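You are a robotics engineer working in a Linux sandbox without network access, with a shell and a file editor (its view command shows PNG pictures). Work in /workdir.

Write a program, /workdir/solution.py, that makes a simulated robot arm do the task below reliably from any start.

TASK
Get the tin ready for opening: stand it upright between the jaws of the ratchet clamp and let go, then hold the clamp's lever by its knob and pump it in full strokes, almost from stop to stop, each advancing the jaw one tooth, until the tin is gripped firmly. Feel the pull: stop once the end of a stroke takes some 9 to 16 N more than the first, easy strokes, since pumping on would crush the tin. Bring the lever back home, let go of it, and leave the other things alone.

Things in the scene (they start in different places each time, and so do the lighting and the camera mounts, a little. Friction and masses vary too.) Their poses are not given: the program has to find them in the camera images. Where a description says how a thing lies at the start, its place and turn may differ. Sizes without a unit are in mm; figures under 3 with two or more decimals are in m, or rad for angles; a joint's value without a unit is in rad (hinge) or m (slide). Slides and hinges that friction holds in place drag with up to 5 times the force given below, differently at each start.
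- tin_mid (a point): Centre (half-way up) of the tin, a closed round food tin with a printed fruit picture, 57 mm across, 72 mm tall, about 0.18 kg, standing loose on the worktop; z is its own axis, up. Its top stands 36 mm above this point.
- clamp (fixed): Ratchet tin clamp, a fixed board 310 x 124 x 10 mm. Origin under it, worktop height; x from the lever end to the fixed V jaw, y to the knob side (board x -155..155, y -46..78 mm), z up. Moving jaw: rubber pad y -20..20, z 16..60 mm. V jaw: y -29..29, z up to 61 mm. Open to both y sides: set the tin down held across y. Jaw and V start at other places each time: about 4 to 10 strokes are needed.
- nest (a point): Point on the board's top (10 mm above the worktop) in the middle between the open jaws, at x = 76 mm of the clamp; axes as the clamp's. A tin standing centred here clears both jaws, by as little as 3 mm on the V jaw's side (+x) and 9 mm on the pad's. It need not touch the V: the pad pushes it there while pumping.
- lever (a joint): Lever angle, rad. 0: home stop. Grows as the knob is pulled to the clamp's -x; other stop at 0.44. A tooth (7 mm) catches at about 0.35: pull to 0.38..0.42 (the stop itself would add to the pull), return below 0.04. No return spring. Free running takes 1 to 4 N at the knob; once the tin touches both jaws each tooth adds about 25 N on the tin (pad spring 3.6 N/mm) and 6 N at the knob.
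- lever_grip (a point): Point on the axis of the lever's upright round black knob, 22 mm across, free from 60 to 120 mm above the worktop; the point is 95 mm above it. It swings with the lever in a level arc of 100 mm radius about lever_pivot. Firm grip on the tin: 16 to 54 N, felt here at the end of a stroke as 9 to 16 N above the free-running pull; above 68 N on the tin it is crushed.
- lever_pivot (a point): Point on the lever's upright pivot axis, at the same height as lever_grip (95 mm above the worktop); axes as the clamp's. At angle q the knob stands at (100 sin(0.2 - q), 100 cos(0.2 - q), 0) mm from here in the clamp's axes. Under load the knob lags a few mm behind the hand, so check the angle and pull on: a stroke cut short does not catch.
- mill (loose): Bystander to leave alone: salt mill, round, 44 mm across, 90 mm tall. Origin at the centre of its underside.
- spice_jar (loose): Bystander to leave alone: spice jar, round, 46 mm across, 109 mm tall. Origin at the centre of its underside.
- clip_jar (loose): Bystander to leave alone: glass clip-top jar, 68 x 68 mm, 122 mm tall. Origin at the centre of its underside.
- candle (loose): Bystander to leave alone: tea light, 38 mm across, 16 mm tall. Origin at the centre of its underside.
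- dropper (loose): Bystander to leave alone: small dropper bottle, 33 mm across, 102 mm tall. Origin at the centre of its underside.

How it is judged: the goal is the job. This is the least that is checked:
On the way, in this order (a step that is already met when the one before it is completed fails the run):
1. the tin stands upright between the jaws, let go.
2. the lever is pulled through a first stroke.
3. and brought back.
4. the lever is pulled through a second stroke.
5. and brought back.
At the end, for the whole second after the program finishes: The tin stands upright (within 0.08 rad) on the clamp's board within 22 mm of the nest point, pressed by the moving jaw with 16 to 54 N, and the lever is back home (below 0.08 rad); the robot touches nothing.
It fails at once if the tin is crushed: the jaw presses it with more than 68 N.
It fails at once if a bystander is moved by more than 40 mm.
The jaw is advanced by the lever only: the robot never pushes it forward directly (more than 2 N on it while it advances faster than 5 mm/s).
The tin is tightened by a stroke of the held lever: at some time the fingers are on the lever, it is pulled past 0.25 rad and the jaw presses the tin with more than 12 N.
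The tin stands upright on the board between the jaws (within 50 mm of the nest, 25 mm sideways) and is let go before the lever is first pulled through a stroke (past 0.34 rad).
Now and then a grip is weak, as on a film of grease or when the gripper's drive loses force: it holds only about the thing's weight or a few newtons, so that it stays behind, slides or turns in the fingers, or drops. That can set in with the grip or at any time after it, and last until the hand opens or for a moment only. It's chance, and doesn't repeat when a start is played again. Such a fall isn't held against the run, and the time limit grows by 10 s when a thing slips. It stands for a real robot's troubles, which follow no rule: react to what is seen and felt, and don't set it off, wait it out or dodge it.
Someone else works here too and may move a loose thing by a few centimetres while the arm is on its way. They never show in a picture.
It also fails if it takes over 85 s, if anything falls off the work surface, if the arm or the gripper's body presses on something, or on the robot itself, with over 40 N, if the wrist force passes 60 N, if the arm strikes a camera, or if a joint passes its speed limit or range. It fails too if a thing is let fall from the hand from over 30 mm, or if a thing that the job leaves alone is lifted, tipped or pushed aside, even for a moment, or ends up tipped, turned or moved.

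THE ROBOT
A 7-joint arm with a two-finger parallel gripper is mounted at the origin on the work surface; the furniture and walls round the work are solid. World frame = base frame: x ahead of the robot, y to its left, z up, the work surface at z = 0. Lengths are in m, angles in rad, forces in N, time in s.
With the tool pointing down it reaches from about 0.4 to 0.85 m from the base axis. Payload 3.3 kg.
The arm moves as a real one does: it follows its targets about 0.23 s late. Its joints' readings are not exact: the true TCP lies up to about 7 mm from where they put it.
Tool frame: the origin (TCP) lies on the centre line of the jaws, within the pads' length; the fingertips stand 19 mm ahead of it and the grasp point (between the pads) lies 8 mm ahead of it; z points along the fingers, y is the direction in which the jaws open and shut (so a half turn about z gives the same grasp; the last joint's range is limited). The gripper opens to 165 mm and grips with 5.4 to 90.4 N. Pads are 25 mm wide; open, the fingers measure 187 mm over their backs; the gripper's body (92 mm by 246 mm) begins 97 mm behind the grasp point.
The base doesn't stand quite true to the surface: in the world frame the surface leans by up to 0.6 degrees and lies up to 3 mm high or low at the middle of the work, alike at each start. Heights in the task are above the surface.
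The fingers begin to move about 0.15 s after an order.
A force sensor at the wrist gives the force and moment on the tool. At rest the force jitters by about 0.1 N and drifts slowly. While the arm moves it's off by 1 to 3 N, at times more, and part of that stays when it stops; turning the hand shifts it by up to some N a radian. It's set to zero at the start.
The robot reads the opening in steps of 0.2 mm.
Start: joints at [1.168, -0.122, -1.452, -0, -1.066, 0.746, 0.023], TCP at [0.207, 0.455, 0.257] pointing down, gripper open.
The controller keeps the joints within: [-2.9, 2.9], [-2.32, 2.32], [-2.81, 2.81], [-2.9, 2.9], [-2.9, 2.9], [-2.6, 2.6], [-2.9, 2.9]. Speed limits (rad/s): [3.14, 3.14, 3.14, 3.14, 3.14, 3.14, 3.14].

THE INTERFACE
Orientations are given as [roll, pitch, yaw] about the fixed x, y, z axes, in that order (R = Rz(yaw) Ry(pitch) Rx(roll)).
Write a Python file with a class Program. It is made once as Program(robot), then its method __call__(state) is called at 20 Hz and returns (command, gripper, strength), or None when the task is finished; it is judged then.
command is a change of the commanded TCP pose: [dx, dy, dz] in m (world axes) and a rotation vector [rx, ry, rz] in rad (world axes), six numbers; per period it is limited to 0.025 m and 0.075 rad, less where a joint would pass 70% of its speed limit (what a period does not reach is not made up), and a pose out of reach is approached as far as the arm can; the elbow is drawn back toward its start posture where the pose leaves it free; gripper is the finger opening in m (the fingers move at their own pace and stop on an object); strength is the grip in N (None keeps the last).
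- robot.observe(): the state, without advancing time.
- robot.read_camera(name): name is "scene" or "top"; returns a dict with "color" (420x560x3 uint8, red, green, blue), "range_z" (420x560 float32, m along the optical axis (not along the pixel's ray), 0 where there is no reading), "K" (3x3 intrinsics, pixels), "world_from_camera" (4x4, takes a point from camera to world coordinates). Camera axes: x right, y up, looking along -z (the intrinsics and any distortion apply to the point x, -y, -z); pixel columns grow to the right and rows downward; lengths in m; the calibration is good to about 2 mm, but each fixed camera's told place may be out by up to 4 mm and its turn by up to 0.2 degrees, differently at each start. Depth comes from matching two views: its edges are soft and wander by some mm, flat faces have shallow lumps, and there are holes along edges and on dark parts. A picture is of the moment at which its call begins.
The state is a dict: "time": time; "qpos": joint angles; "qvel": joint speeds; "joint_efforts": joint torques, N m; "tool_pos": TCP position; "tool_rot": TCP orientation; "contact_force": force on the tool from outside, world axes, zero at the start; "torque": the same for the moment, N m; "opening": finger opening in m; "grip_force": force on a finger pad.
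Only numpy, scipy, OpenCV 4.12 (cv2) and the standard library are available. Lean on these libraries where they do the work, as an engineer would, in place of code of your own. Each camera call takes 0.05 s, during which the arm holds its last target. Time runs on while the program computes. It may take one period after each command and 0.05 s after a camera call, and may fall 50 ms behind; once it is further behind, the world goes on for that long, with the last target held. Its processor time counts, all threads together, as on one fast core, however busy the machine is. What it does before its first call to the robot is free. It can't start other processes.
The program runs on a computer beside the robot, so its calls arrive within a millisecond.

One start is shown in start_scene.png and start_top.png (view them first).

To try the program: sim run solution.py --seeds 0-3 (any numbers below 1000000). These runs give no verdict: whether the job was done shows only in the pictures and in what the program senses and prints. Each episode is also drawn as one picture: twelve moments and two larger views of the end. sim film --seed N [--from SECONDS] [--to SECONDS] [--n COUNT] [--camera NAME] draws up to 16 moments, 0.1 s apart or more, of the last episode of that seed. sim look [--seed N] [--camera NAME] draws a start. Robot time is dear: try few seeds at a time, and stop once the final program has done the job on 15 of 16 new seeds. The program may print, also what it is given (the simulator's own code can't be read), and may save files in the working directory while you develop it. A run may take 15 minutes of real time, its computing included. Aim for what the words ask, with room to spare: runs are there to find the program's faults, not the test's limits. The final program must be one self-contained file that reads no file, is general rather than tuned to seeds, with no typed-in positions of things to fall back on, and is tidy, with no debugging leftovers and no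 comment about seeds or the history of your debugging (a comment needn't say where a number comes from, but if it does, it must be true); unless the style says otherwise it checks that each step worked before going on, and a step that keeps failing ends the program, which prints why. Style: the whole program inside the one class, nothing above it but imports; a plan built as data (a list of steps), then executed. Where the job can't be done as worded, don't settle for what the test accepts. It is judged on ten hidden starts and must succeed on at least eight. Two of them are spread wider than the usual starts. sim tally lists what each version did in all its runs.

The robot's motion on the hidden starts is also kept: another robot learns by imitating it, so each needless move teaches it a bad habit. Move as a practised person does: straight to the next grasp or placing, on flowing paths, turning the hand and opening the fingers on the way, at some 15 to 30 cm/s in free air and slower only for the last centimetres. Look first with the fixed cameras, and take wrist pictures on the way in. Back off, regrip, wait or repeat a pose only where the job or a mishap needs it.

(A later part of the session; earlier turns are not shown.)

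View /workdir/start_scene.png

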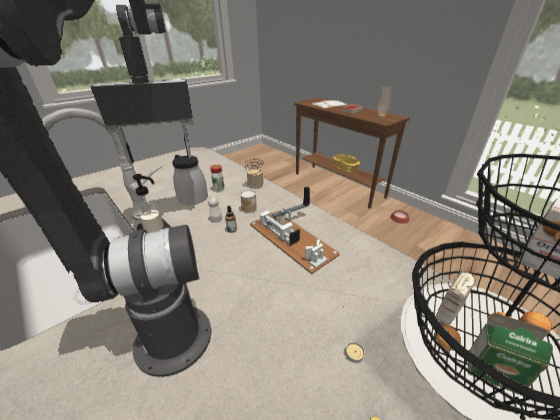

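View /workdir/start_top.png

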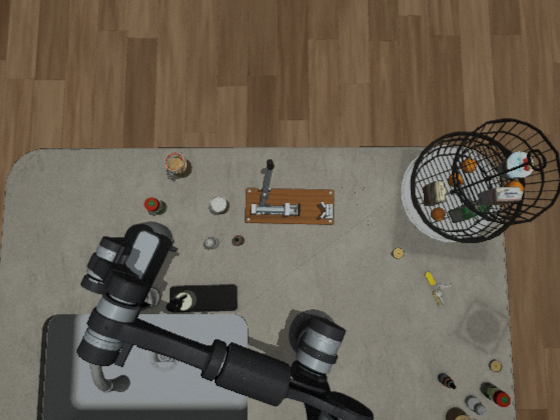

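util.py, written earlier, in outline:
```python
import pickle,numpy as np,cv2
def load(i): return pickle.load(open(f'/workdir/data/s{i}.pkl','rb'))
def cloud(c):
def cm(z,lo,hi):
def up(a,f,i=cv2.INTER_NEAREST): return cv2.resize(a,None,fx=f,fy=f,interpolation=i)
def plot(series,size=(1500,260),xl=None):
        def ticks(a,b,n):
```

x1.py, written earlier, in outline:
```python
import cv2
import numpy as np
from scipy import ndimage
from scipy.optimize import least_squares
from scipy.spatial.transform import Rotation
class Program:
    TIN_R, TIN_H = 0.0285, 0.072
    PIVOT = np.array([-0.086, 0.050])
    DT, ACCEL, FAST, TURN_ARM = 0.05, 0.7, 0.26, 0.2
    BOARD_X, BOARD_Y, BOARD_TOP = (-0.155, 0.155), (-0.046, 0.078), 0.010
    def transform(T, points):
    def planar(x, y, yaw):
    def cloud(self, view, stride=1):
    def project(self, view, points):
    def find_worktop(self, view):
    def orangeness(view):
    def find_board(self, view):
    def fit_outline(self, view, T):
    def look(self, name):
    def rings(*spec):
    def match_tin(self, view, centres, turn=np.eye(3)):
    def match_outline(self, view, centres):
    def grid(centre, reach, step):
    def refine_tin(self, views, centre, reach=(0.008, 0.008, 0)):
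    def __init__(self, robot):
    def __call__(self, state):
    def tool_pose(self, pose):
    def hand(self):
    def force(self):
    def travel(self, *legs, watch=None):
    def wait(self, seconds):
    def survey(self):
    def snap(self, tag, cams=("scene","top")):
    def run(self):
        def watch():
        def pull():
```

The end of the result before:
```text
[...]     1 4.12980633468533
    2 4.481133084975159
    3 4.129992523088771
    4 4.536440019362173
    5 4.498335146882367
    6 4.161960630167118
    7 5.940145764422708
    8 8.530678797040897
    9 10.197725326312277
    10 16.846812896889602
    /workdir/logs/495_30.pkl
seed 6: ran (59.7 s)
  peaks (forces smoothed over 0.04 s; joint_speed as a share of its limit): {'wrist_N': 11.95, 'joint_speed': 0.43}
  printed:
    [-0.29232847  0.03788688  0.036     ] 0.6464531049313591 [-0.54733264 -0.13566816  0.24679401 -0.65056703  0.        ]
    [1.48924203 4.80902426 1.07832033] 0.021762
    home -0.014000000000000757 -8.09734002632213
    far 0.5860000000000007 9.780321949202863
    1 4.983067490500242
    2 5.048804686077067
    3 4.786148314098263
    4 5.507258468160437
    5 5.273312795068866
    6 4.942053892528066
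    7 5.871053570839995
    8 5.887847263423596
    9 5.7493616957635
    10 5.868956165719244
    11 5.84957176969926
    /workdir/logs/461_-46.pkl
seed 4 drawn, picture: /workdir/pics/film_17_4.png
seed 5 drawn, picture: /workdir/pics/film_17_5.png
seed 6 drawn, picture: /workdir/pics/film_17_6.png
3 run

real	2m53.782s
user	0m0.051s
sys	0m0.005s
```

```bash
cd /workdir; cat > v8.py <<'E'
from util import *
import sys
o=[]
for f in sys.argv[1:]:
    D=pickle.load(open(f'logs/{f}.pkl','rb'));L=D['log'];tags=col(L,'tag');L=L[np.argmax(tags=='home'):]
    g=col(L,'goal');h=col(L,'hand');F=col(L,'force');T=col(L,'torque');t=col(L,'time');tags=col(L,'tag')
    qg=g[:,3]+np.pi/2+.2;piv=g[0,:2]-.1*np.array([np.sin(.2-qg[0]),np.cos(.2-qg[0])])
    r=h[:,:2]-piv;q=.2-np.arctan2(r[:,0],r[:,1]);a=.2-q
    ft=F[:,0]*np.cos(a)-F[:,1]*np.sin(a);fr=F[:,0]*np.sin(a)+F[:,1]*np.cos(a)
    o.append(plot([(f+' ft fr fz Tz/.1',[(t,ft),(t,fr),(t,F[:,2]),(t,-T[:,2]*10),(t,col(L,'opening')*1e3-22)])],(1800,230)))
    names=[x for x in dict.fromkeys(tags)]
    o.append(np.hstack([plot([('pull vs q',[(q[tags==n],(ft-T[:,2]*10)[tags==n]) for n in names if n[0] in k])],(900,360)) for k in('s','hr')]))
cv2.imwrite('t.png',np.vstack(o))
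E
python3 v8.py 414_-95 495_30 461_-46
```

View /workdir/t.png

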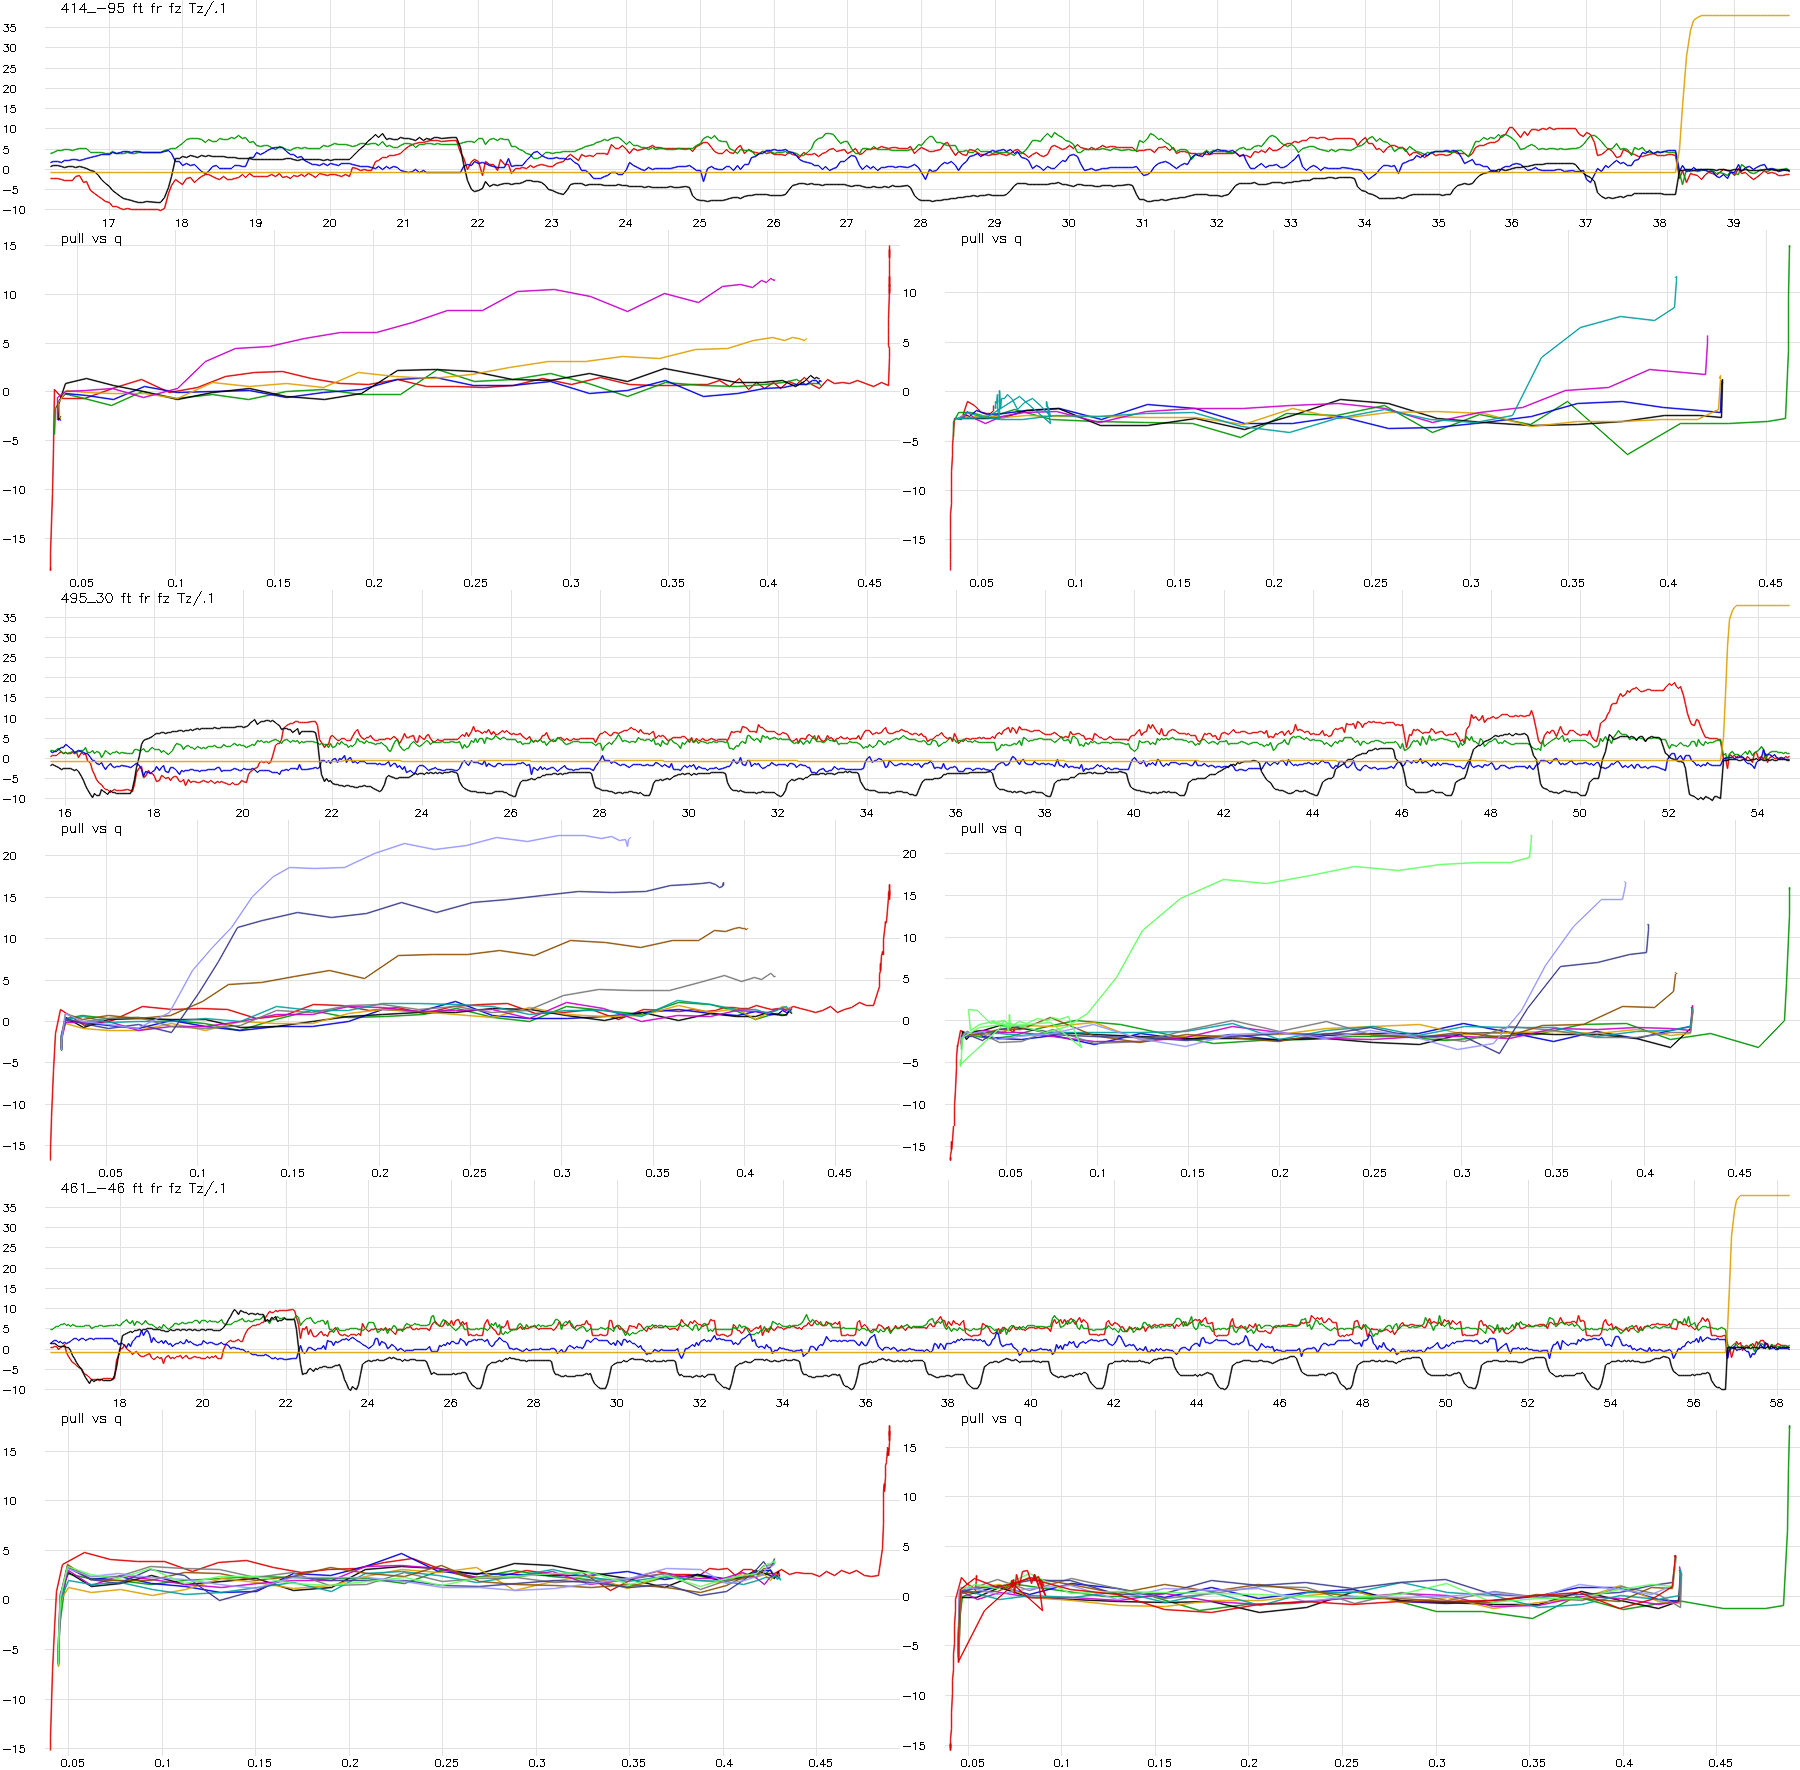

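View /workdir/pics/film_17_6.png

```bash
cd /workdir; cat > v9.py <<'E'
from util import *
from x1 import Program
p=Program.__new__(Program);rows=[]
X,Y=np.meshgrid(np.arange(-.16,.16,.0005),np.arange(.06,-.06,-.0005))
for f in('414_-95','495_30','461_-46'):
    D=pickle.load(open(f'logs/{f}.pkl','rb'));P=[x for x in D['pics'] if x[1]=='scene'];r=[]
    for tag,cam,st,hand,goal,v in [P[0],P[2],P[3],P[5],P[-2],P[-1]]:
        a,b,_=p.project(v,np.array([0,.04,.05]));a=int(a);b=int(b);im=up(v['color'][a-45:a+45,b-50:b+50,::-1],3,cv2.INTER_CUBIC);cv2.putText(im,tag,(2,10),0,.4,(0,255,255));r.append(im)
    rows.append(np.hstack(r))
cv2.imwrite('t.png',np.vstack(rows))
E
python3 v9.py
```

View /workdir/t.png

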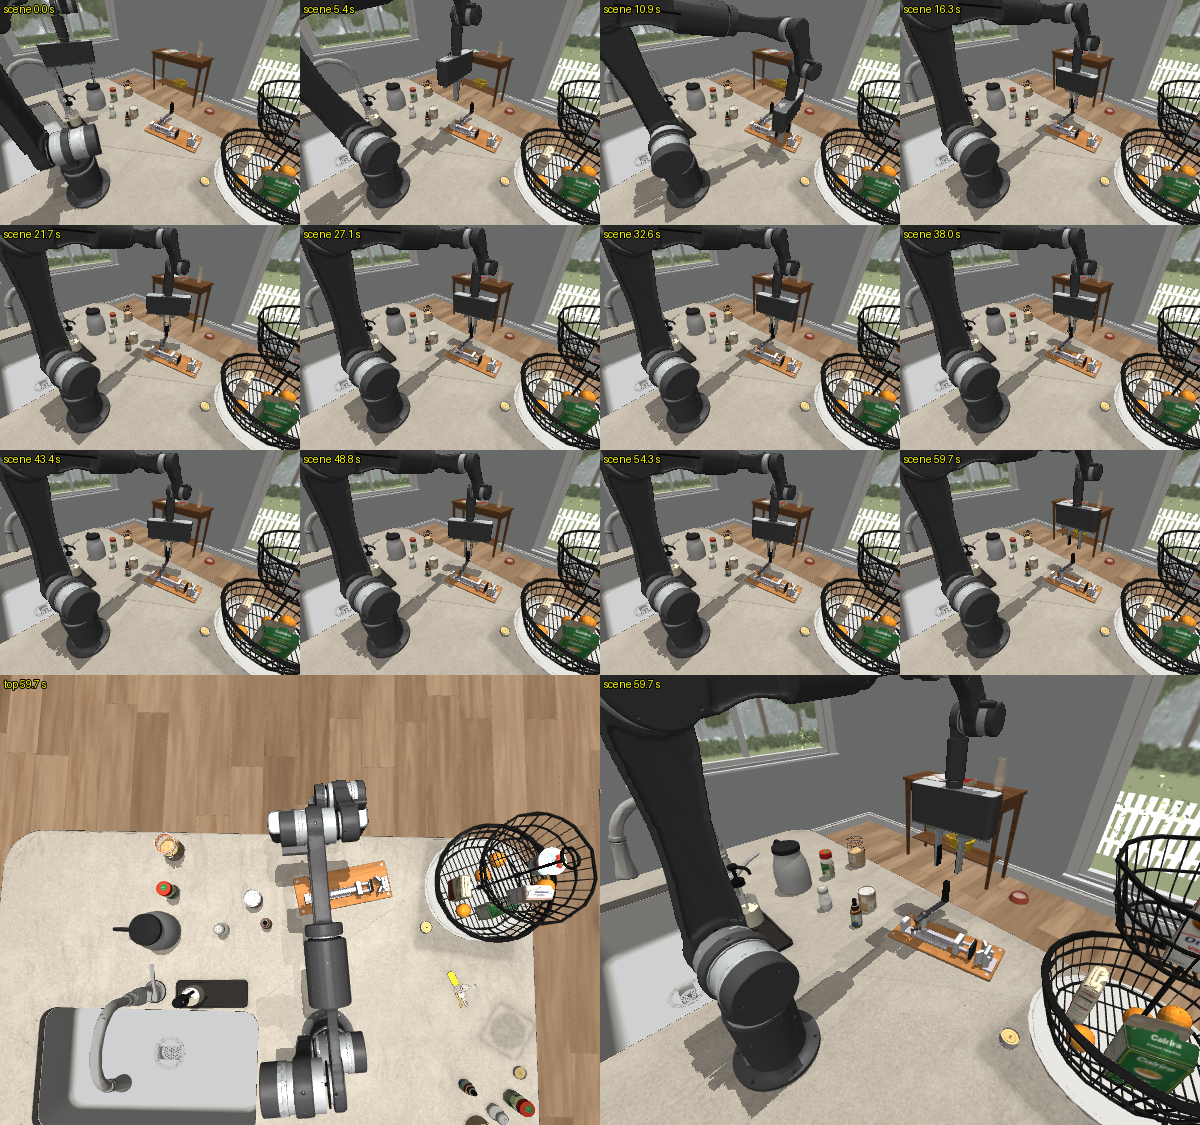

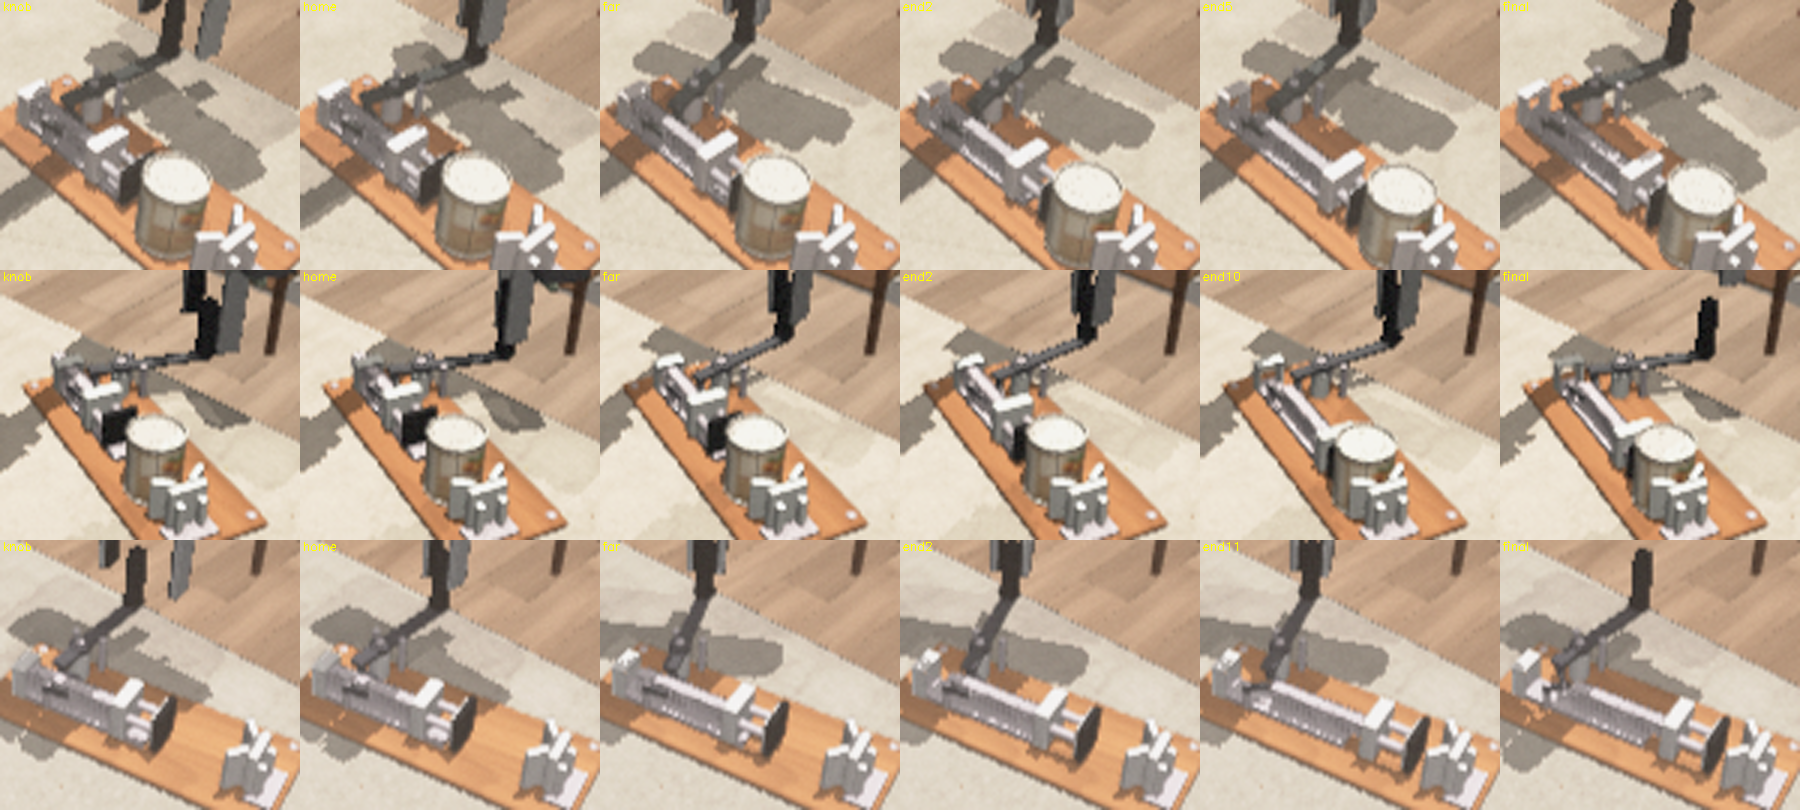

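```bash
cd /workdir; cat > v10.py <<'E'
from util import *
L=pickle.load(open(f'logs/461_-46.pkl','rb'))['log']
for l in L:
    if 2.8<l['time']<4.9:print(f"{l['time']:.2f} {l['tag']}",np.round(l['hand']*1e3,1),l['force'].round(1),round(l['opening'],4),round(l['grip_force'],1))
for f in('414_-95','495_30','461_-46'):
    D=pickle.load(open(f'logs/{f}.pkl','rb'));L=D['log'];tags=col(L,'tag');L=L[np.argmax(tags=='home'):]
    g=col(L,'goal');h=col(L,'hand');F=col(L,'force');T=col(L,'torque');t=col(L,'time');tags=col(L,'tag')
    qg=g[:,3]+np.pi/2+.2;piv=g[0,:2]-.1*np.array([np.sin(.2-qg[0]),np.cos(.2-qg[0])])
    r=h[:,:2]-piv;q=.2-np.arctan2(r[:,0],r[:,1]);a=.2-q
    ft=F[:,0]*np.cos(a)-F[:,1]*np.sin(a);P=ft-10*T[:,2]
    for n in dict.fromkeys(tags):
        k=tags==n;m=k&(q>.15)
        print(f,n,f'lag {(qg-q)[k][-1]:.3f} ft {ft[k][-3:].mean():.1f} q {q[k][-1]:.3f} end {P[k][-4:].mean():.1f}',np.polyfit(q[m]-.4,P[m],1).round(1) if m.sum()>3 else '')
E
python3 v10.py
```

```text
2.85 close [-292.9   39.    53.4] [-0.3 -1.1 -0. ] 0.09 0.0
2.90 close [-292.8   39.1   53.2] [-0.2 -1.1 -0.1] 0.09 0.0
2.95 close [-292.7   39.    53.1] [-0.3 -1.1 -0.1] 0.09 0.0
3.00 close [-292.7   39.    53. ] [-0.2 -0.9 -0. ] 0.09 0.0
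3.05 close [-292.6   39.    52.9] [-0.3 -1.   0.2] 0.0843 0.0
3.10 close [-292.6   39.    52.8] [-0.4 -0.8  0.1] 0.0737 0.0
3.15 close [-292.6   39.    52.8] [-0.5 -0.9  0.2] 0.0612 0.0
3.20 close [-292.6   39.    52.8] [-0.2 -0.7  0.1] 0.0569 30.0
3.25 close [-292.6   39.1   52.8] [-0.3 -0.8  0.2] 0.0569 30.0
3.30 close [-292.6   39.1   52.8] [-0.2 -0.8  0.7] 0.0569 30.0
3.35 close [-292.6   39.1   52.7] [-0.3 -0.8  0.5] 0.0569 16.8
3.40 close [-292.6   39.1   52.7] [-0.3 -1.   0.9] 0.0571 7.1
3.45 close [-292.6   39.1   52.7] [-0.1 -1.   0.7] 0.0571 6.4
3.50 close [-292.6   39.1   52.7] [-0.1 -0.9  0.7] 0.0571 6.3
3.55 close [-292.6   39.1   52.6] [ 0.  -0.9  0.6] 0.0571 6.3
3.60 close [-292.6   39.1   52.6] [-0.1 -0.9  0.7] 0.0571 6.3
3.65 close [-292.6   39.1   52.6] [-0.1 -0.9  0.5] 0.0571 6.3
3.70 close [-292.6   39.1   52.6] [-0.3 -0.9  0.6] 0.0571 6.3
3.75 close [-292.6   39.1   52.6] [-0.  -0.8  0.5] 0.0571 6.3
3.80 close [-292.6   39.1   52.6] [-0.3 -1.   0.6] 0.0571 6.3
3.85 carry [-292.6   39.1   52.6] [-0.2 -1.   0.5] 0.0571 6.3
3.90 carry [-292.6   39.1   52.6] [-0.2 -0.9  0.7] 0.0571 6.3
3.95 carry [-292.6   39.1   52.6] [-0.2 -0.8  0.3] 0.0571 6.3
4.00 carry [-292.6   39.    52.6] [-0.6  0.2  0. ] 0.0571 6.3
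4.05 carry [-292.4   38.4   52.6] [-0.5 -0.3 -1.2] 0.0571 6.3
4.10 carry [-292.    37.4   53.8] [ 0.3 -1.1 -2. ] 0.0571 6.3
4.15 carry [-291.9   36.8   57.2] [-0.4  0.  -2.9] 0.0571 6.3
4.20 carry [-291.9   36.9   62.6] [-0.7 -0.  -1.9] 0.0571 6.3
4.25 carry [-292.    37.    69.9] [-0.7  0.  -1.7] 0.0571 6.3
4.30 carry [-291.9   36.6   78.7] [-1.9 -1.6 -0.6] 0.0569 6.3
4.35 carry [-292.1   37.3   89.1] [-2.  -0.1 -0.2] 0.045 0.0
4.40 carry [-292.6   38.9  100.6] [-2.1  0.4 -1. ] 0.0193 0.0
4.45 carry [-292.9   39.8  112.6] [-2.7  0.4 -0.1] 0.0067 0.0
4.50 carry [-292.9   39.9  124.9] [ 0.9 -1.5 -0.3] 0.0024 0.0
4.55 carry [-292.6   40.   137.3] [-1.2 -2.5 -0.4] 0.0007 0.0
4.60 carry [-291.3   40.1  149.8] [-0.6 -1.3  0.7] 0.0004 0.0
4.65 carry [-288.4   40.1  161.8] [-1.6 -1.8  1.6] 0.0004 0.0
4.70 carry [-283.5   39.9  172.8] [-1.8 -1.2  3.1] 0.0004 0.0
4.75 carry [-276.3   39.3  181.9] [-1.2 -0.2  2.4] 0.0004 0.0
4.80 carry [-267.3   38.3  188.9] [-1.1  0.6  2.3] 0.0004 0.0
4.85 carry [-256.9   37.1  193.8] [-1.2 -0.3  0.8] 0.0004 0.0
414_-95 home lag -0.050 ft -10.0 q 0.036 end -17.9 
414_-95 s0 lag 0.092 ft 7.1 q 0.462 end 14.7 [32.1  4.8]
414_-95 r1 lag 0.017 ft 0.7 q 0.038 end -3.5 [37.2  2.5]
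414_-95 s1 lag 0.043 ft 5.1 q 0.427 end 0.8 [1.6 0.9]
414_-95 r2 lag 0.013 ft 3.9 q 0.042 end -2.4 [10.9 -1. ]
414_-95 s2 lag 0.043 ft 5.3 q 0.427 end 1.1 [1.8 0.7]
414_-95 r3 lag 0.013 ft 3.6 q 0.042 end -2.7 [ 7.7 -1.4]
414_-95 s3 lag 0.044 ft 5.5 q 0.426 end 1.4 [2.8 1.4]
414_-95 r4 lag 0.013 ft 3.9 q 0.042 end -2.5 [ 8.7 -1.2]
414_-95 s4 lag 0.050 ft 7.5 q 0.420 end 5.4 [18.8  5.1]
414_-95 r5 lag 0.013 ft 3.8 q 0.042 end -2.5 [25.   2.4]
414_-95 s5 lag 0.066 ft 10.0 q 0.404 end 11.5 [22.2 11.3]
414_-95 rr lag -0.004 ft -1.4 q 0.059 end -1.6 [64.1  8.3]
495_30 home lag -0.057 ft -7.9 q 0.019 end -16.5 
495_30 s0 lag 0.062 ft 8.9 q 0.480 end 15.6 [34.4  5.1]
495_30 r1 lag 0.012 ft 4.9 q 0.025 end -2.3 [39.2  3.4]
495_30 s1 lag 0.026 ft 4.7 q 0.426 end 1.0 [0.6 1.1]
495_30 r2 lag 0.012 ft 6.6 q 0.025 end -1.9 [ 8.4 -0.4]
495_30 s2 lag 0.026 ft 4.8 q 0.426 end 1.3 [2.4 1.1]
495_30 r3 lag 0.012 ft 6.7 q 0.025 end -1.8 [ 9.6 -0.7]
495_30 s3 lag 0.026 ft 4.7 q 0.426 end 1.1 [0.6 0.9]
495_30 r4 lag 0.012 ft 6.5 q 0.025 end -2.0 [ 5.4 -0.5]
495_30 s4 lag 0.026 ft 5.0 q 0.426 end 1.6 [2.9 1.3]
495_30 r5 lag 0.012 ft 6.5 q 0.025 end -2.0 [ 9.2 -0.2]
495_30 s5 lag 0.026 ft 5.1 q 0.426 end 1.5 [-0.2  1.2]
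495_30 r6 lag 0.012 ft 6.6 q 0.025 end -1.9 [ 6.6 -0.1]
495_30 s6 lag 0.026 ft 4.7 q 0.426 end 1.4 [-1.1  1.5]
495_30 r7 lag 0.012 ft 6.8 q 0.025 end -1.8 [ 3.4 -0.6]
495_30 s7 lag 0.035 ft 6.3 q 0.417 end 5.6 [18.9  5.1]
495_30 r8 lag 0.012 ft 6.4 q 0.025 end -1.9 [29.7  2.8]
495_30 s8 lag 0.050 ft 8.7 q 0.402 end 11.2 [21.9 11.1]
495_30 r9 lag 0.012 ft 6.4 q 0.025 end -2.1 [60.7  8.3]
495_30 s9 lag 0.063 ft 10.6 q 0.389 end 16.4 [16.8 16.8]
495_30 r10 lag 0.012 ft 6.4 q 0.025 end -2.0 [93.9 13.6]
495_30 s10 lag 0.114 ft 17.0 q 0.338 end 21.9 [17.4 23.5]
495_30 rr lag -0.006 ft 0.4 q 0.043 end -0.1 [27.2 22.3]
461_-46 home lag -0.054 ft -7.5 q 0.040 end -15.1 
461_-46 s0 lag 0.097 ft 9.6 q 0.489 end 16.6 [36.2  6.6]
461_-46 r1 lag 0.026 ft 3.3 q 0.045 end -5.5 [37.   3.8]
461_-46 s1 lag 0.056 ft 4.9 q 0.430 end 2.3 [0.6 2.3]
461_-46 r2 lag 0.026 ft 3.5 q 0.045 end -5.0 [4.3 0.8]
461_-46 s2 lag 0.056 ft 5.1 q 0.430 end 2.4 [-0.4  2.6]
461_-46 r3 lag 0.026 ft 3.4 q 0.045 end -5.2 [7.3 0.5]
461_-46 s3 lag 0.056 ft 5.5 q 0.430 end 2.5 [0.7 2.5]
461_-46 r4 lag 0.026 ft 3.5 q 0.045 end -5.1 [6.3 0.6]
461_-46 s4 lag 0.056 ft 5.4 q 0.430 end 2.5 [1.5 2.3]
461_-46 r5 lag 0.026 ft 3.4 q 0.045 end -5.2 [5.5 0.5]
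461_-46 s5 lag 0.056 ft 5.4 q 0.430 end 2.5 [-0.4  2.4]
461_-46 r6 lag 0.026 ft 3.4 q 0.045 end -5.0 [5.1 0.8]
461_-46 s6 lag 0.055 ft 5.2 q 0.431 end 2.2 [1.1 2.2]
461_-46 r7 lag 0.026 ft 3.6 q 0.045 end -5.1 [3.3 0.7]
461_-46 s7 lag 0.058 ft 6.1 q 0.428 end 3.7 [4.4 2.8]
461_-46 r8 lag 0.026 ft 3.2 q 0.045 end -5.4 [6.4 1.4]
461_-46 s8 lag 0.059 ft 5.9 q 0.427 end 3.6 [1.7 2.5]
461_-46 r9 lag 0.026 ft 3.3 q 0.045 end -5.2 [5.7 1.8]
461_-46 s9 lag 0.058 ft 6.0 q 0.428 end 3.7 [5.6 2.6]
461_-46 r10 lag 0.026 ft 3.4 q 0.045 end -5.2 [8.4 1.6]
461_-46 s10 lag 0.058 ft 5.8 q 0.428 end 3.5 [5.9 2.7]
461_-46 r11 lag 0.026 ft 3.3 q 0.045 end -5.3 [9.1 1.6]
461_-46 s11 lag 0.058 ft 6.2 q 0.428 end 3.8 [6.6 3. ]
461_-46 rr lag -0.002 ft 0.7 q 0.073 end 1.2 [13.8  1.3]
```

```bash
cd /workdir; cat > v11.py <<'E'
from util import *
from x1 import Program
from scipy import ndimage
for f in('414_-95','495_30','461_-46'):
    D=pickle.load(open(f'logs/{f}.pkl','rb'));L=D['log'];W=D['frame'];cy=np.arctan2(W[1,0],W[0,0])
    tw=col(L,'tool_rot')[:,2];tp=col(L,'tool_pos');rel=np.unwrap(tw)-np.arctan2(tp[:,1],tp[:,0]);rel-=rel[0]
    print(np.c_[rel,col(L,'qpos')][[0,60,170,330]].round(2))
    tags=col(L,'tag');L=[l for l in L if l['tag'] in('s1','r2','s2','r3','s3')]
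    t=np.round((col(L,'time')-L[0]['time'])/.05).astype(int);g=col(L,'goal')[:,0];h=col(L,'hand')[:,0]
    G=g[np.searchsorted(t,np.arange(t[-1]+1),'right')-1];res=[]
    for d in(1,2,3,4):
      for a in(.2,.25,.3,.35,.4,.45,.5,.6,.8,1):
        m=np.full(len(G),G[0])
        for i in range(d,len(G)):m[i]=m[i-1]+a*(G[i-d]-m[i-1])
        A=np.c_[m[t],np.ones(len(t))];res.append((np.std(A@np.linalg.lstsq(A,h,rcond=None)[0]-h)*1e3,d,a))
    print(np.round(sorted(res)[:3],2).tolist())
p=Program.__new__(Program);rows=[]
class R:
    def __init__(s,d):s.d=d
    def observe(s):return s.d['state']
    def read_camera(s,n):return s.d[n]
for i in range(12):
    p=Program(R(load(i)));V=p.survey()
    q=p.cloud(V[0],2).reshape(-1,3);q=q[(abs(q[:,2]-.07)<.01)&(np.hypot(*q[:,:2].T)<.7)]*[1,1,0]+[0,0,.036]
    m=p.match_tin(V[0],q);c,fit=p.refine_tin(V,q[m.argmax()]);c2,_=p.refine_tin(V[1:],c)
    v=V[1];s=v['T'][:3,3]-c;a=np.arctan2(s[1],s[0])+np.linspace(-.9,.9,9);z=np.linspace(-.03,.03,7)
    P=c2+np.stack(np.broadcast_arrays(.0285*np.cos(a),.0285*np.sin(a),z[:,None]),-1);r,cc,_=p.project(v,P)
    print(i,round(m.max(),2),round(m[np.linalg.norm(q-c,axis=1)>.04].max(),2),round(v['tint'],2),ndimage.map_coordinates(p.orangeness(v),[r,cc],order=1).mean(1).round(2),ndimage.map_coordinates(v['color'].mean(2),[r,cc],order=1).mean(1).round())
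E
python3 v11.py
```

```text
[[ 0.    1.17 -0.12 -1.45  0.   -1.07  0.74  0.02]
 [ 0.75  0.76  0.17 -1.54  0.01 -0.87  0.55 -0.74]
 [ 1.88 -0.37 -0.23 -1.87  0.01 -1.02  0.48 -1.87]
 [-0.18 -0.05  0.08 -1.56  0.01 -0.92  0.58  0.2 ]]
[[0.41, 4.0, 0.35], [0.42, 3.0, 0.25], [0.47, 2.0, 0.2]]
[[ 0.    1.17 -0.12 -1.45  0.   -1.07  0.74  0.02]
 [ 0.68  0.55  0.15 -1.58  0.01 -0.87  0.53 -0.66]
 [ 1.29 -0.07 -0.15 -1.84  0.01 -0.97  0.47 -1.28]
 [-0.64  0.08  0.3  -1.34  0.01 -0.85  0.65  0.65]]
[[0.38, 4.0, 0.35], [0.42, 3.0, 0.25], [0.5, 2.0, 0.2]]
[[ 0.    1.17 -0.12 -1.45  0.   -1.07  0.74  0.02]
 [ 1.28  0.53 -0.08 -1.79  0.01 -0.94  0.47 -1.26]
 [ 2.04 -0.23 -0.1  -1.78  0.01 -0.96  0.49 -2.03]
 [-0.03  0.11  0.13 -1.51  0.01 -0.9   0.6   0.05]]
[[0.52, 4.0, 0.35], [0.58, 3.0, 0.25], [0.61, 4.0, 0.4]]
0 0.72 0.22 0.04 [0.07 0.11 0.12 0.1  0.11 0.09 0.05] [112. 107. 107. 109. 113. 116. 121.]
1 0.53 0.25 0.06 [0.07 0.08 0.07 0.07 0.07 0.07 0.1 ] [132. 128. 123. 129. 129. 122. 109.]
2 0.88 0.23 0.05 [0.05 0.13 0.14 0.13 0.12 0.12 0.07] [112.  98.  98. 101. 106. 106. 110.]
3 0.85 0.1 0.04 [0.05 0.12 0.14 0.12 0.12 0.12 0.06] [113.  88.  88.  91.  92.  95. 101.]
4 0.62 0.27 0.05 [0.06 0.1  0.11 0.09 0.11 0.1  0.07] [117. 104. 104. 116. 118. 108. 112.]
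5 0.79 0.25 0.05 [0.08 0.14 0.15 0.12 0.14 0.1  0.07] [115.  96.  98. 100. 104. 106. 105.]
6 0.82 0.32 0.04 [0.05 0.09 0.09 0.08 0.06 0.07 0.07] [133. 123. 128. 133. 135. 130. 120.]
7 0.63 0.18 0.05 [0.05 0.11 0.12 0.11 0.1  0.11 0.07] [127.  95.  95.  96.  96. 100. 103.]
8 0.9 0.49 0.07 [0.06 0.09 0.08 0.09 0.09 0.09 0.1 ] [124. 127. 145. 147. 132. 127. 119.]
9 0.79 0.34 0.04 [0.06 0.07 0.07 0.07 0.06 0.06 0.07] [104. 108. 114. 121. 115. 105.  98.]
10 0.81 0.1 0.06 [0.06 0.1  0.11 0.11 0.11 0.11 0.08] [122. 111. 115. 123. 142. 140. 137.]
11 0.66 0.38 0.05 [0.05 0.12 0.13 0.12 0.1  0.11 0.07] [111. 104. 106. 110. 115. 114. 112.]
```

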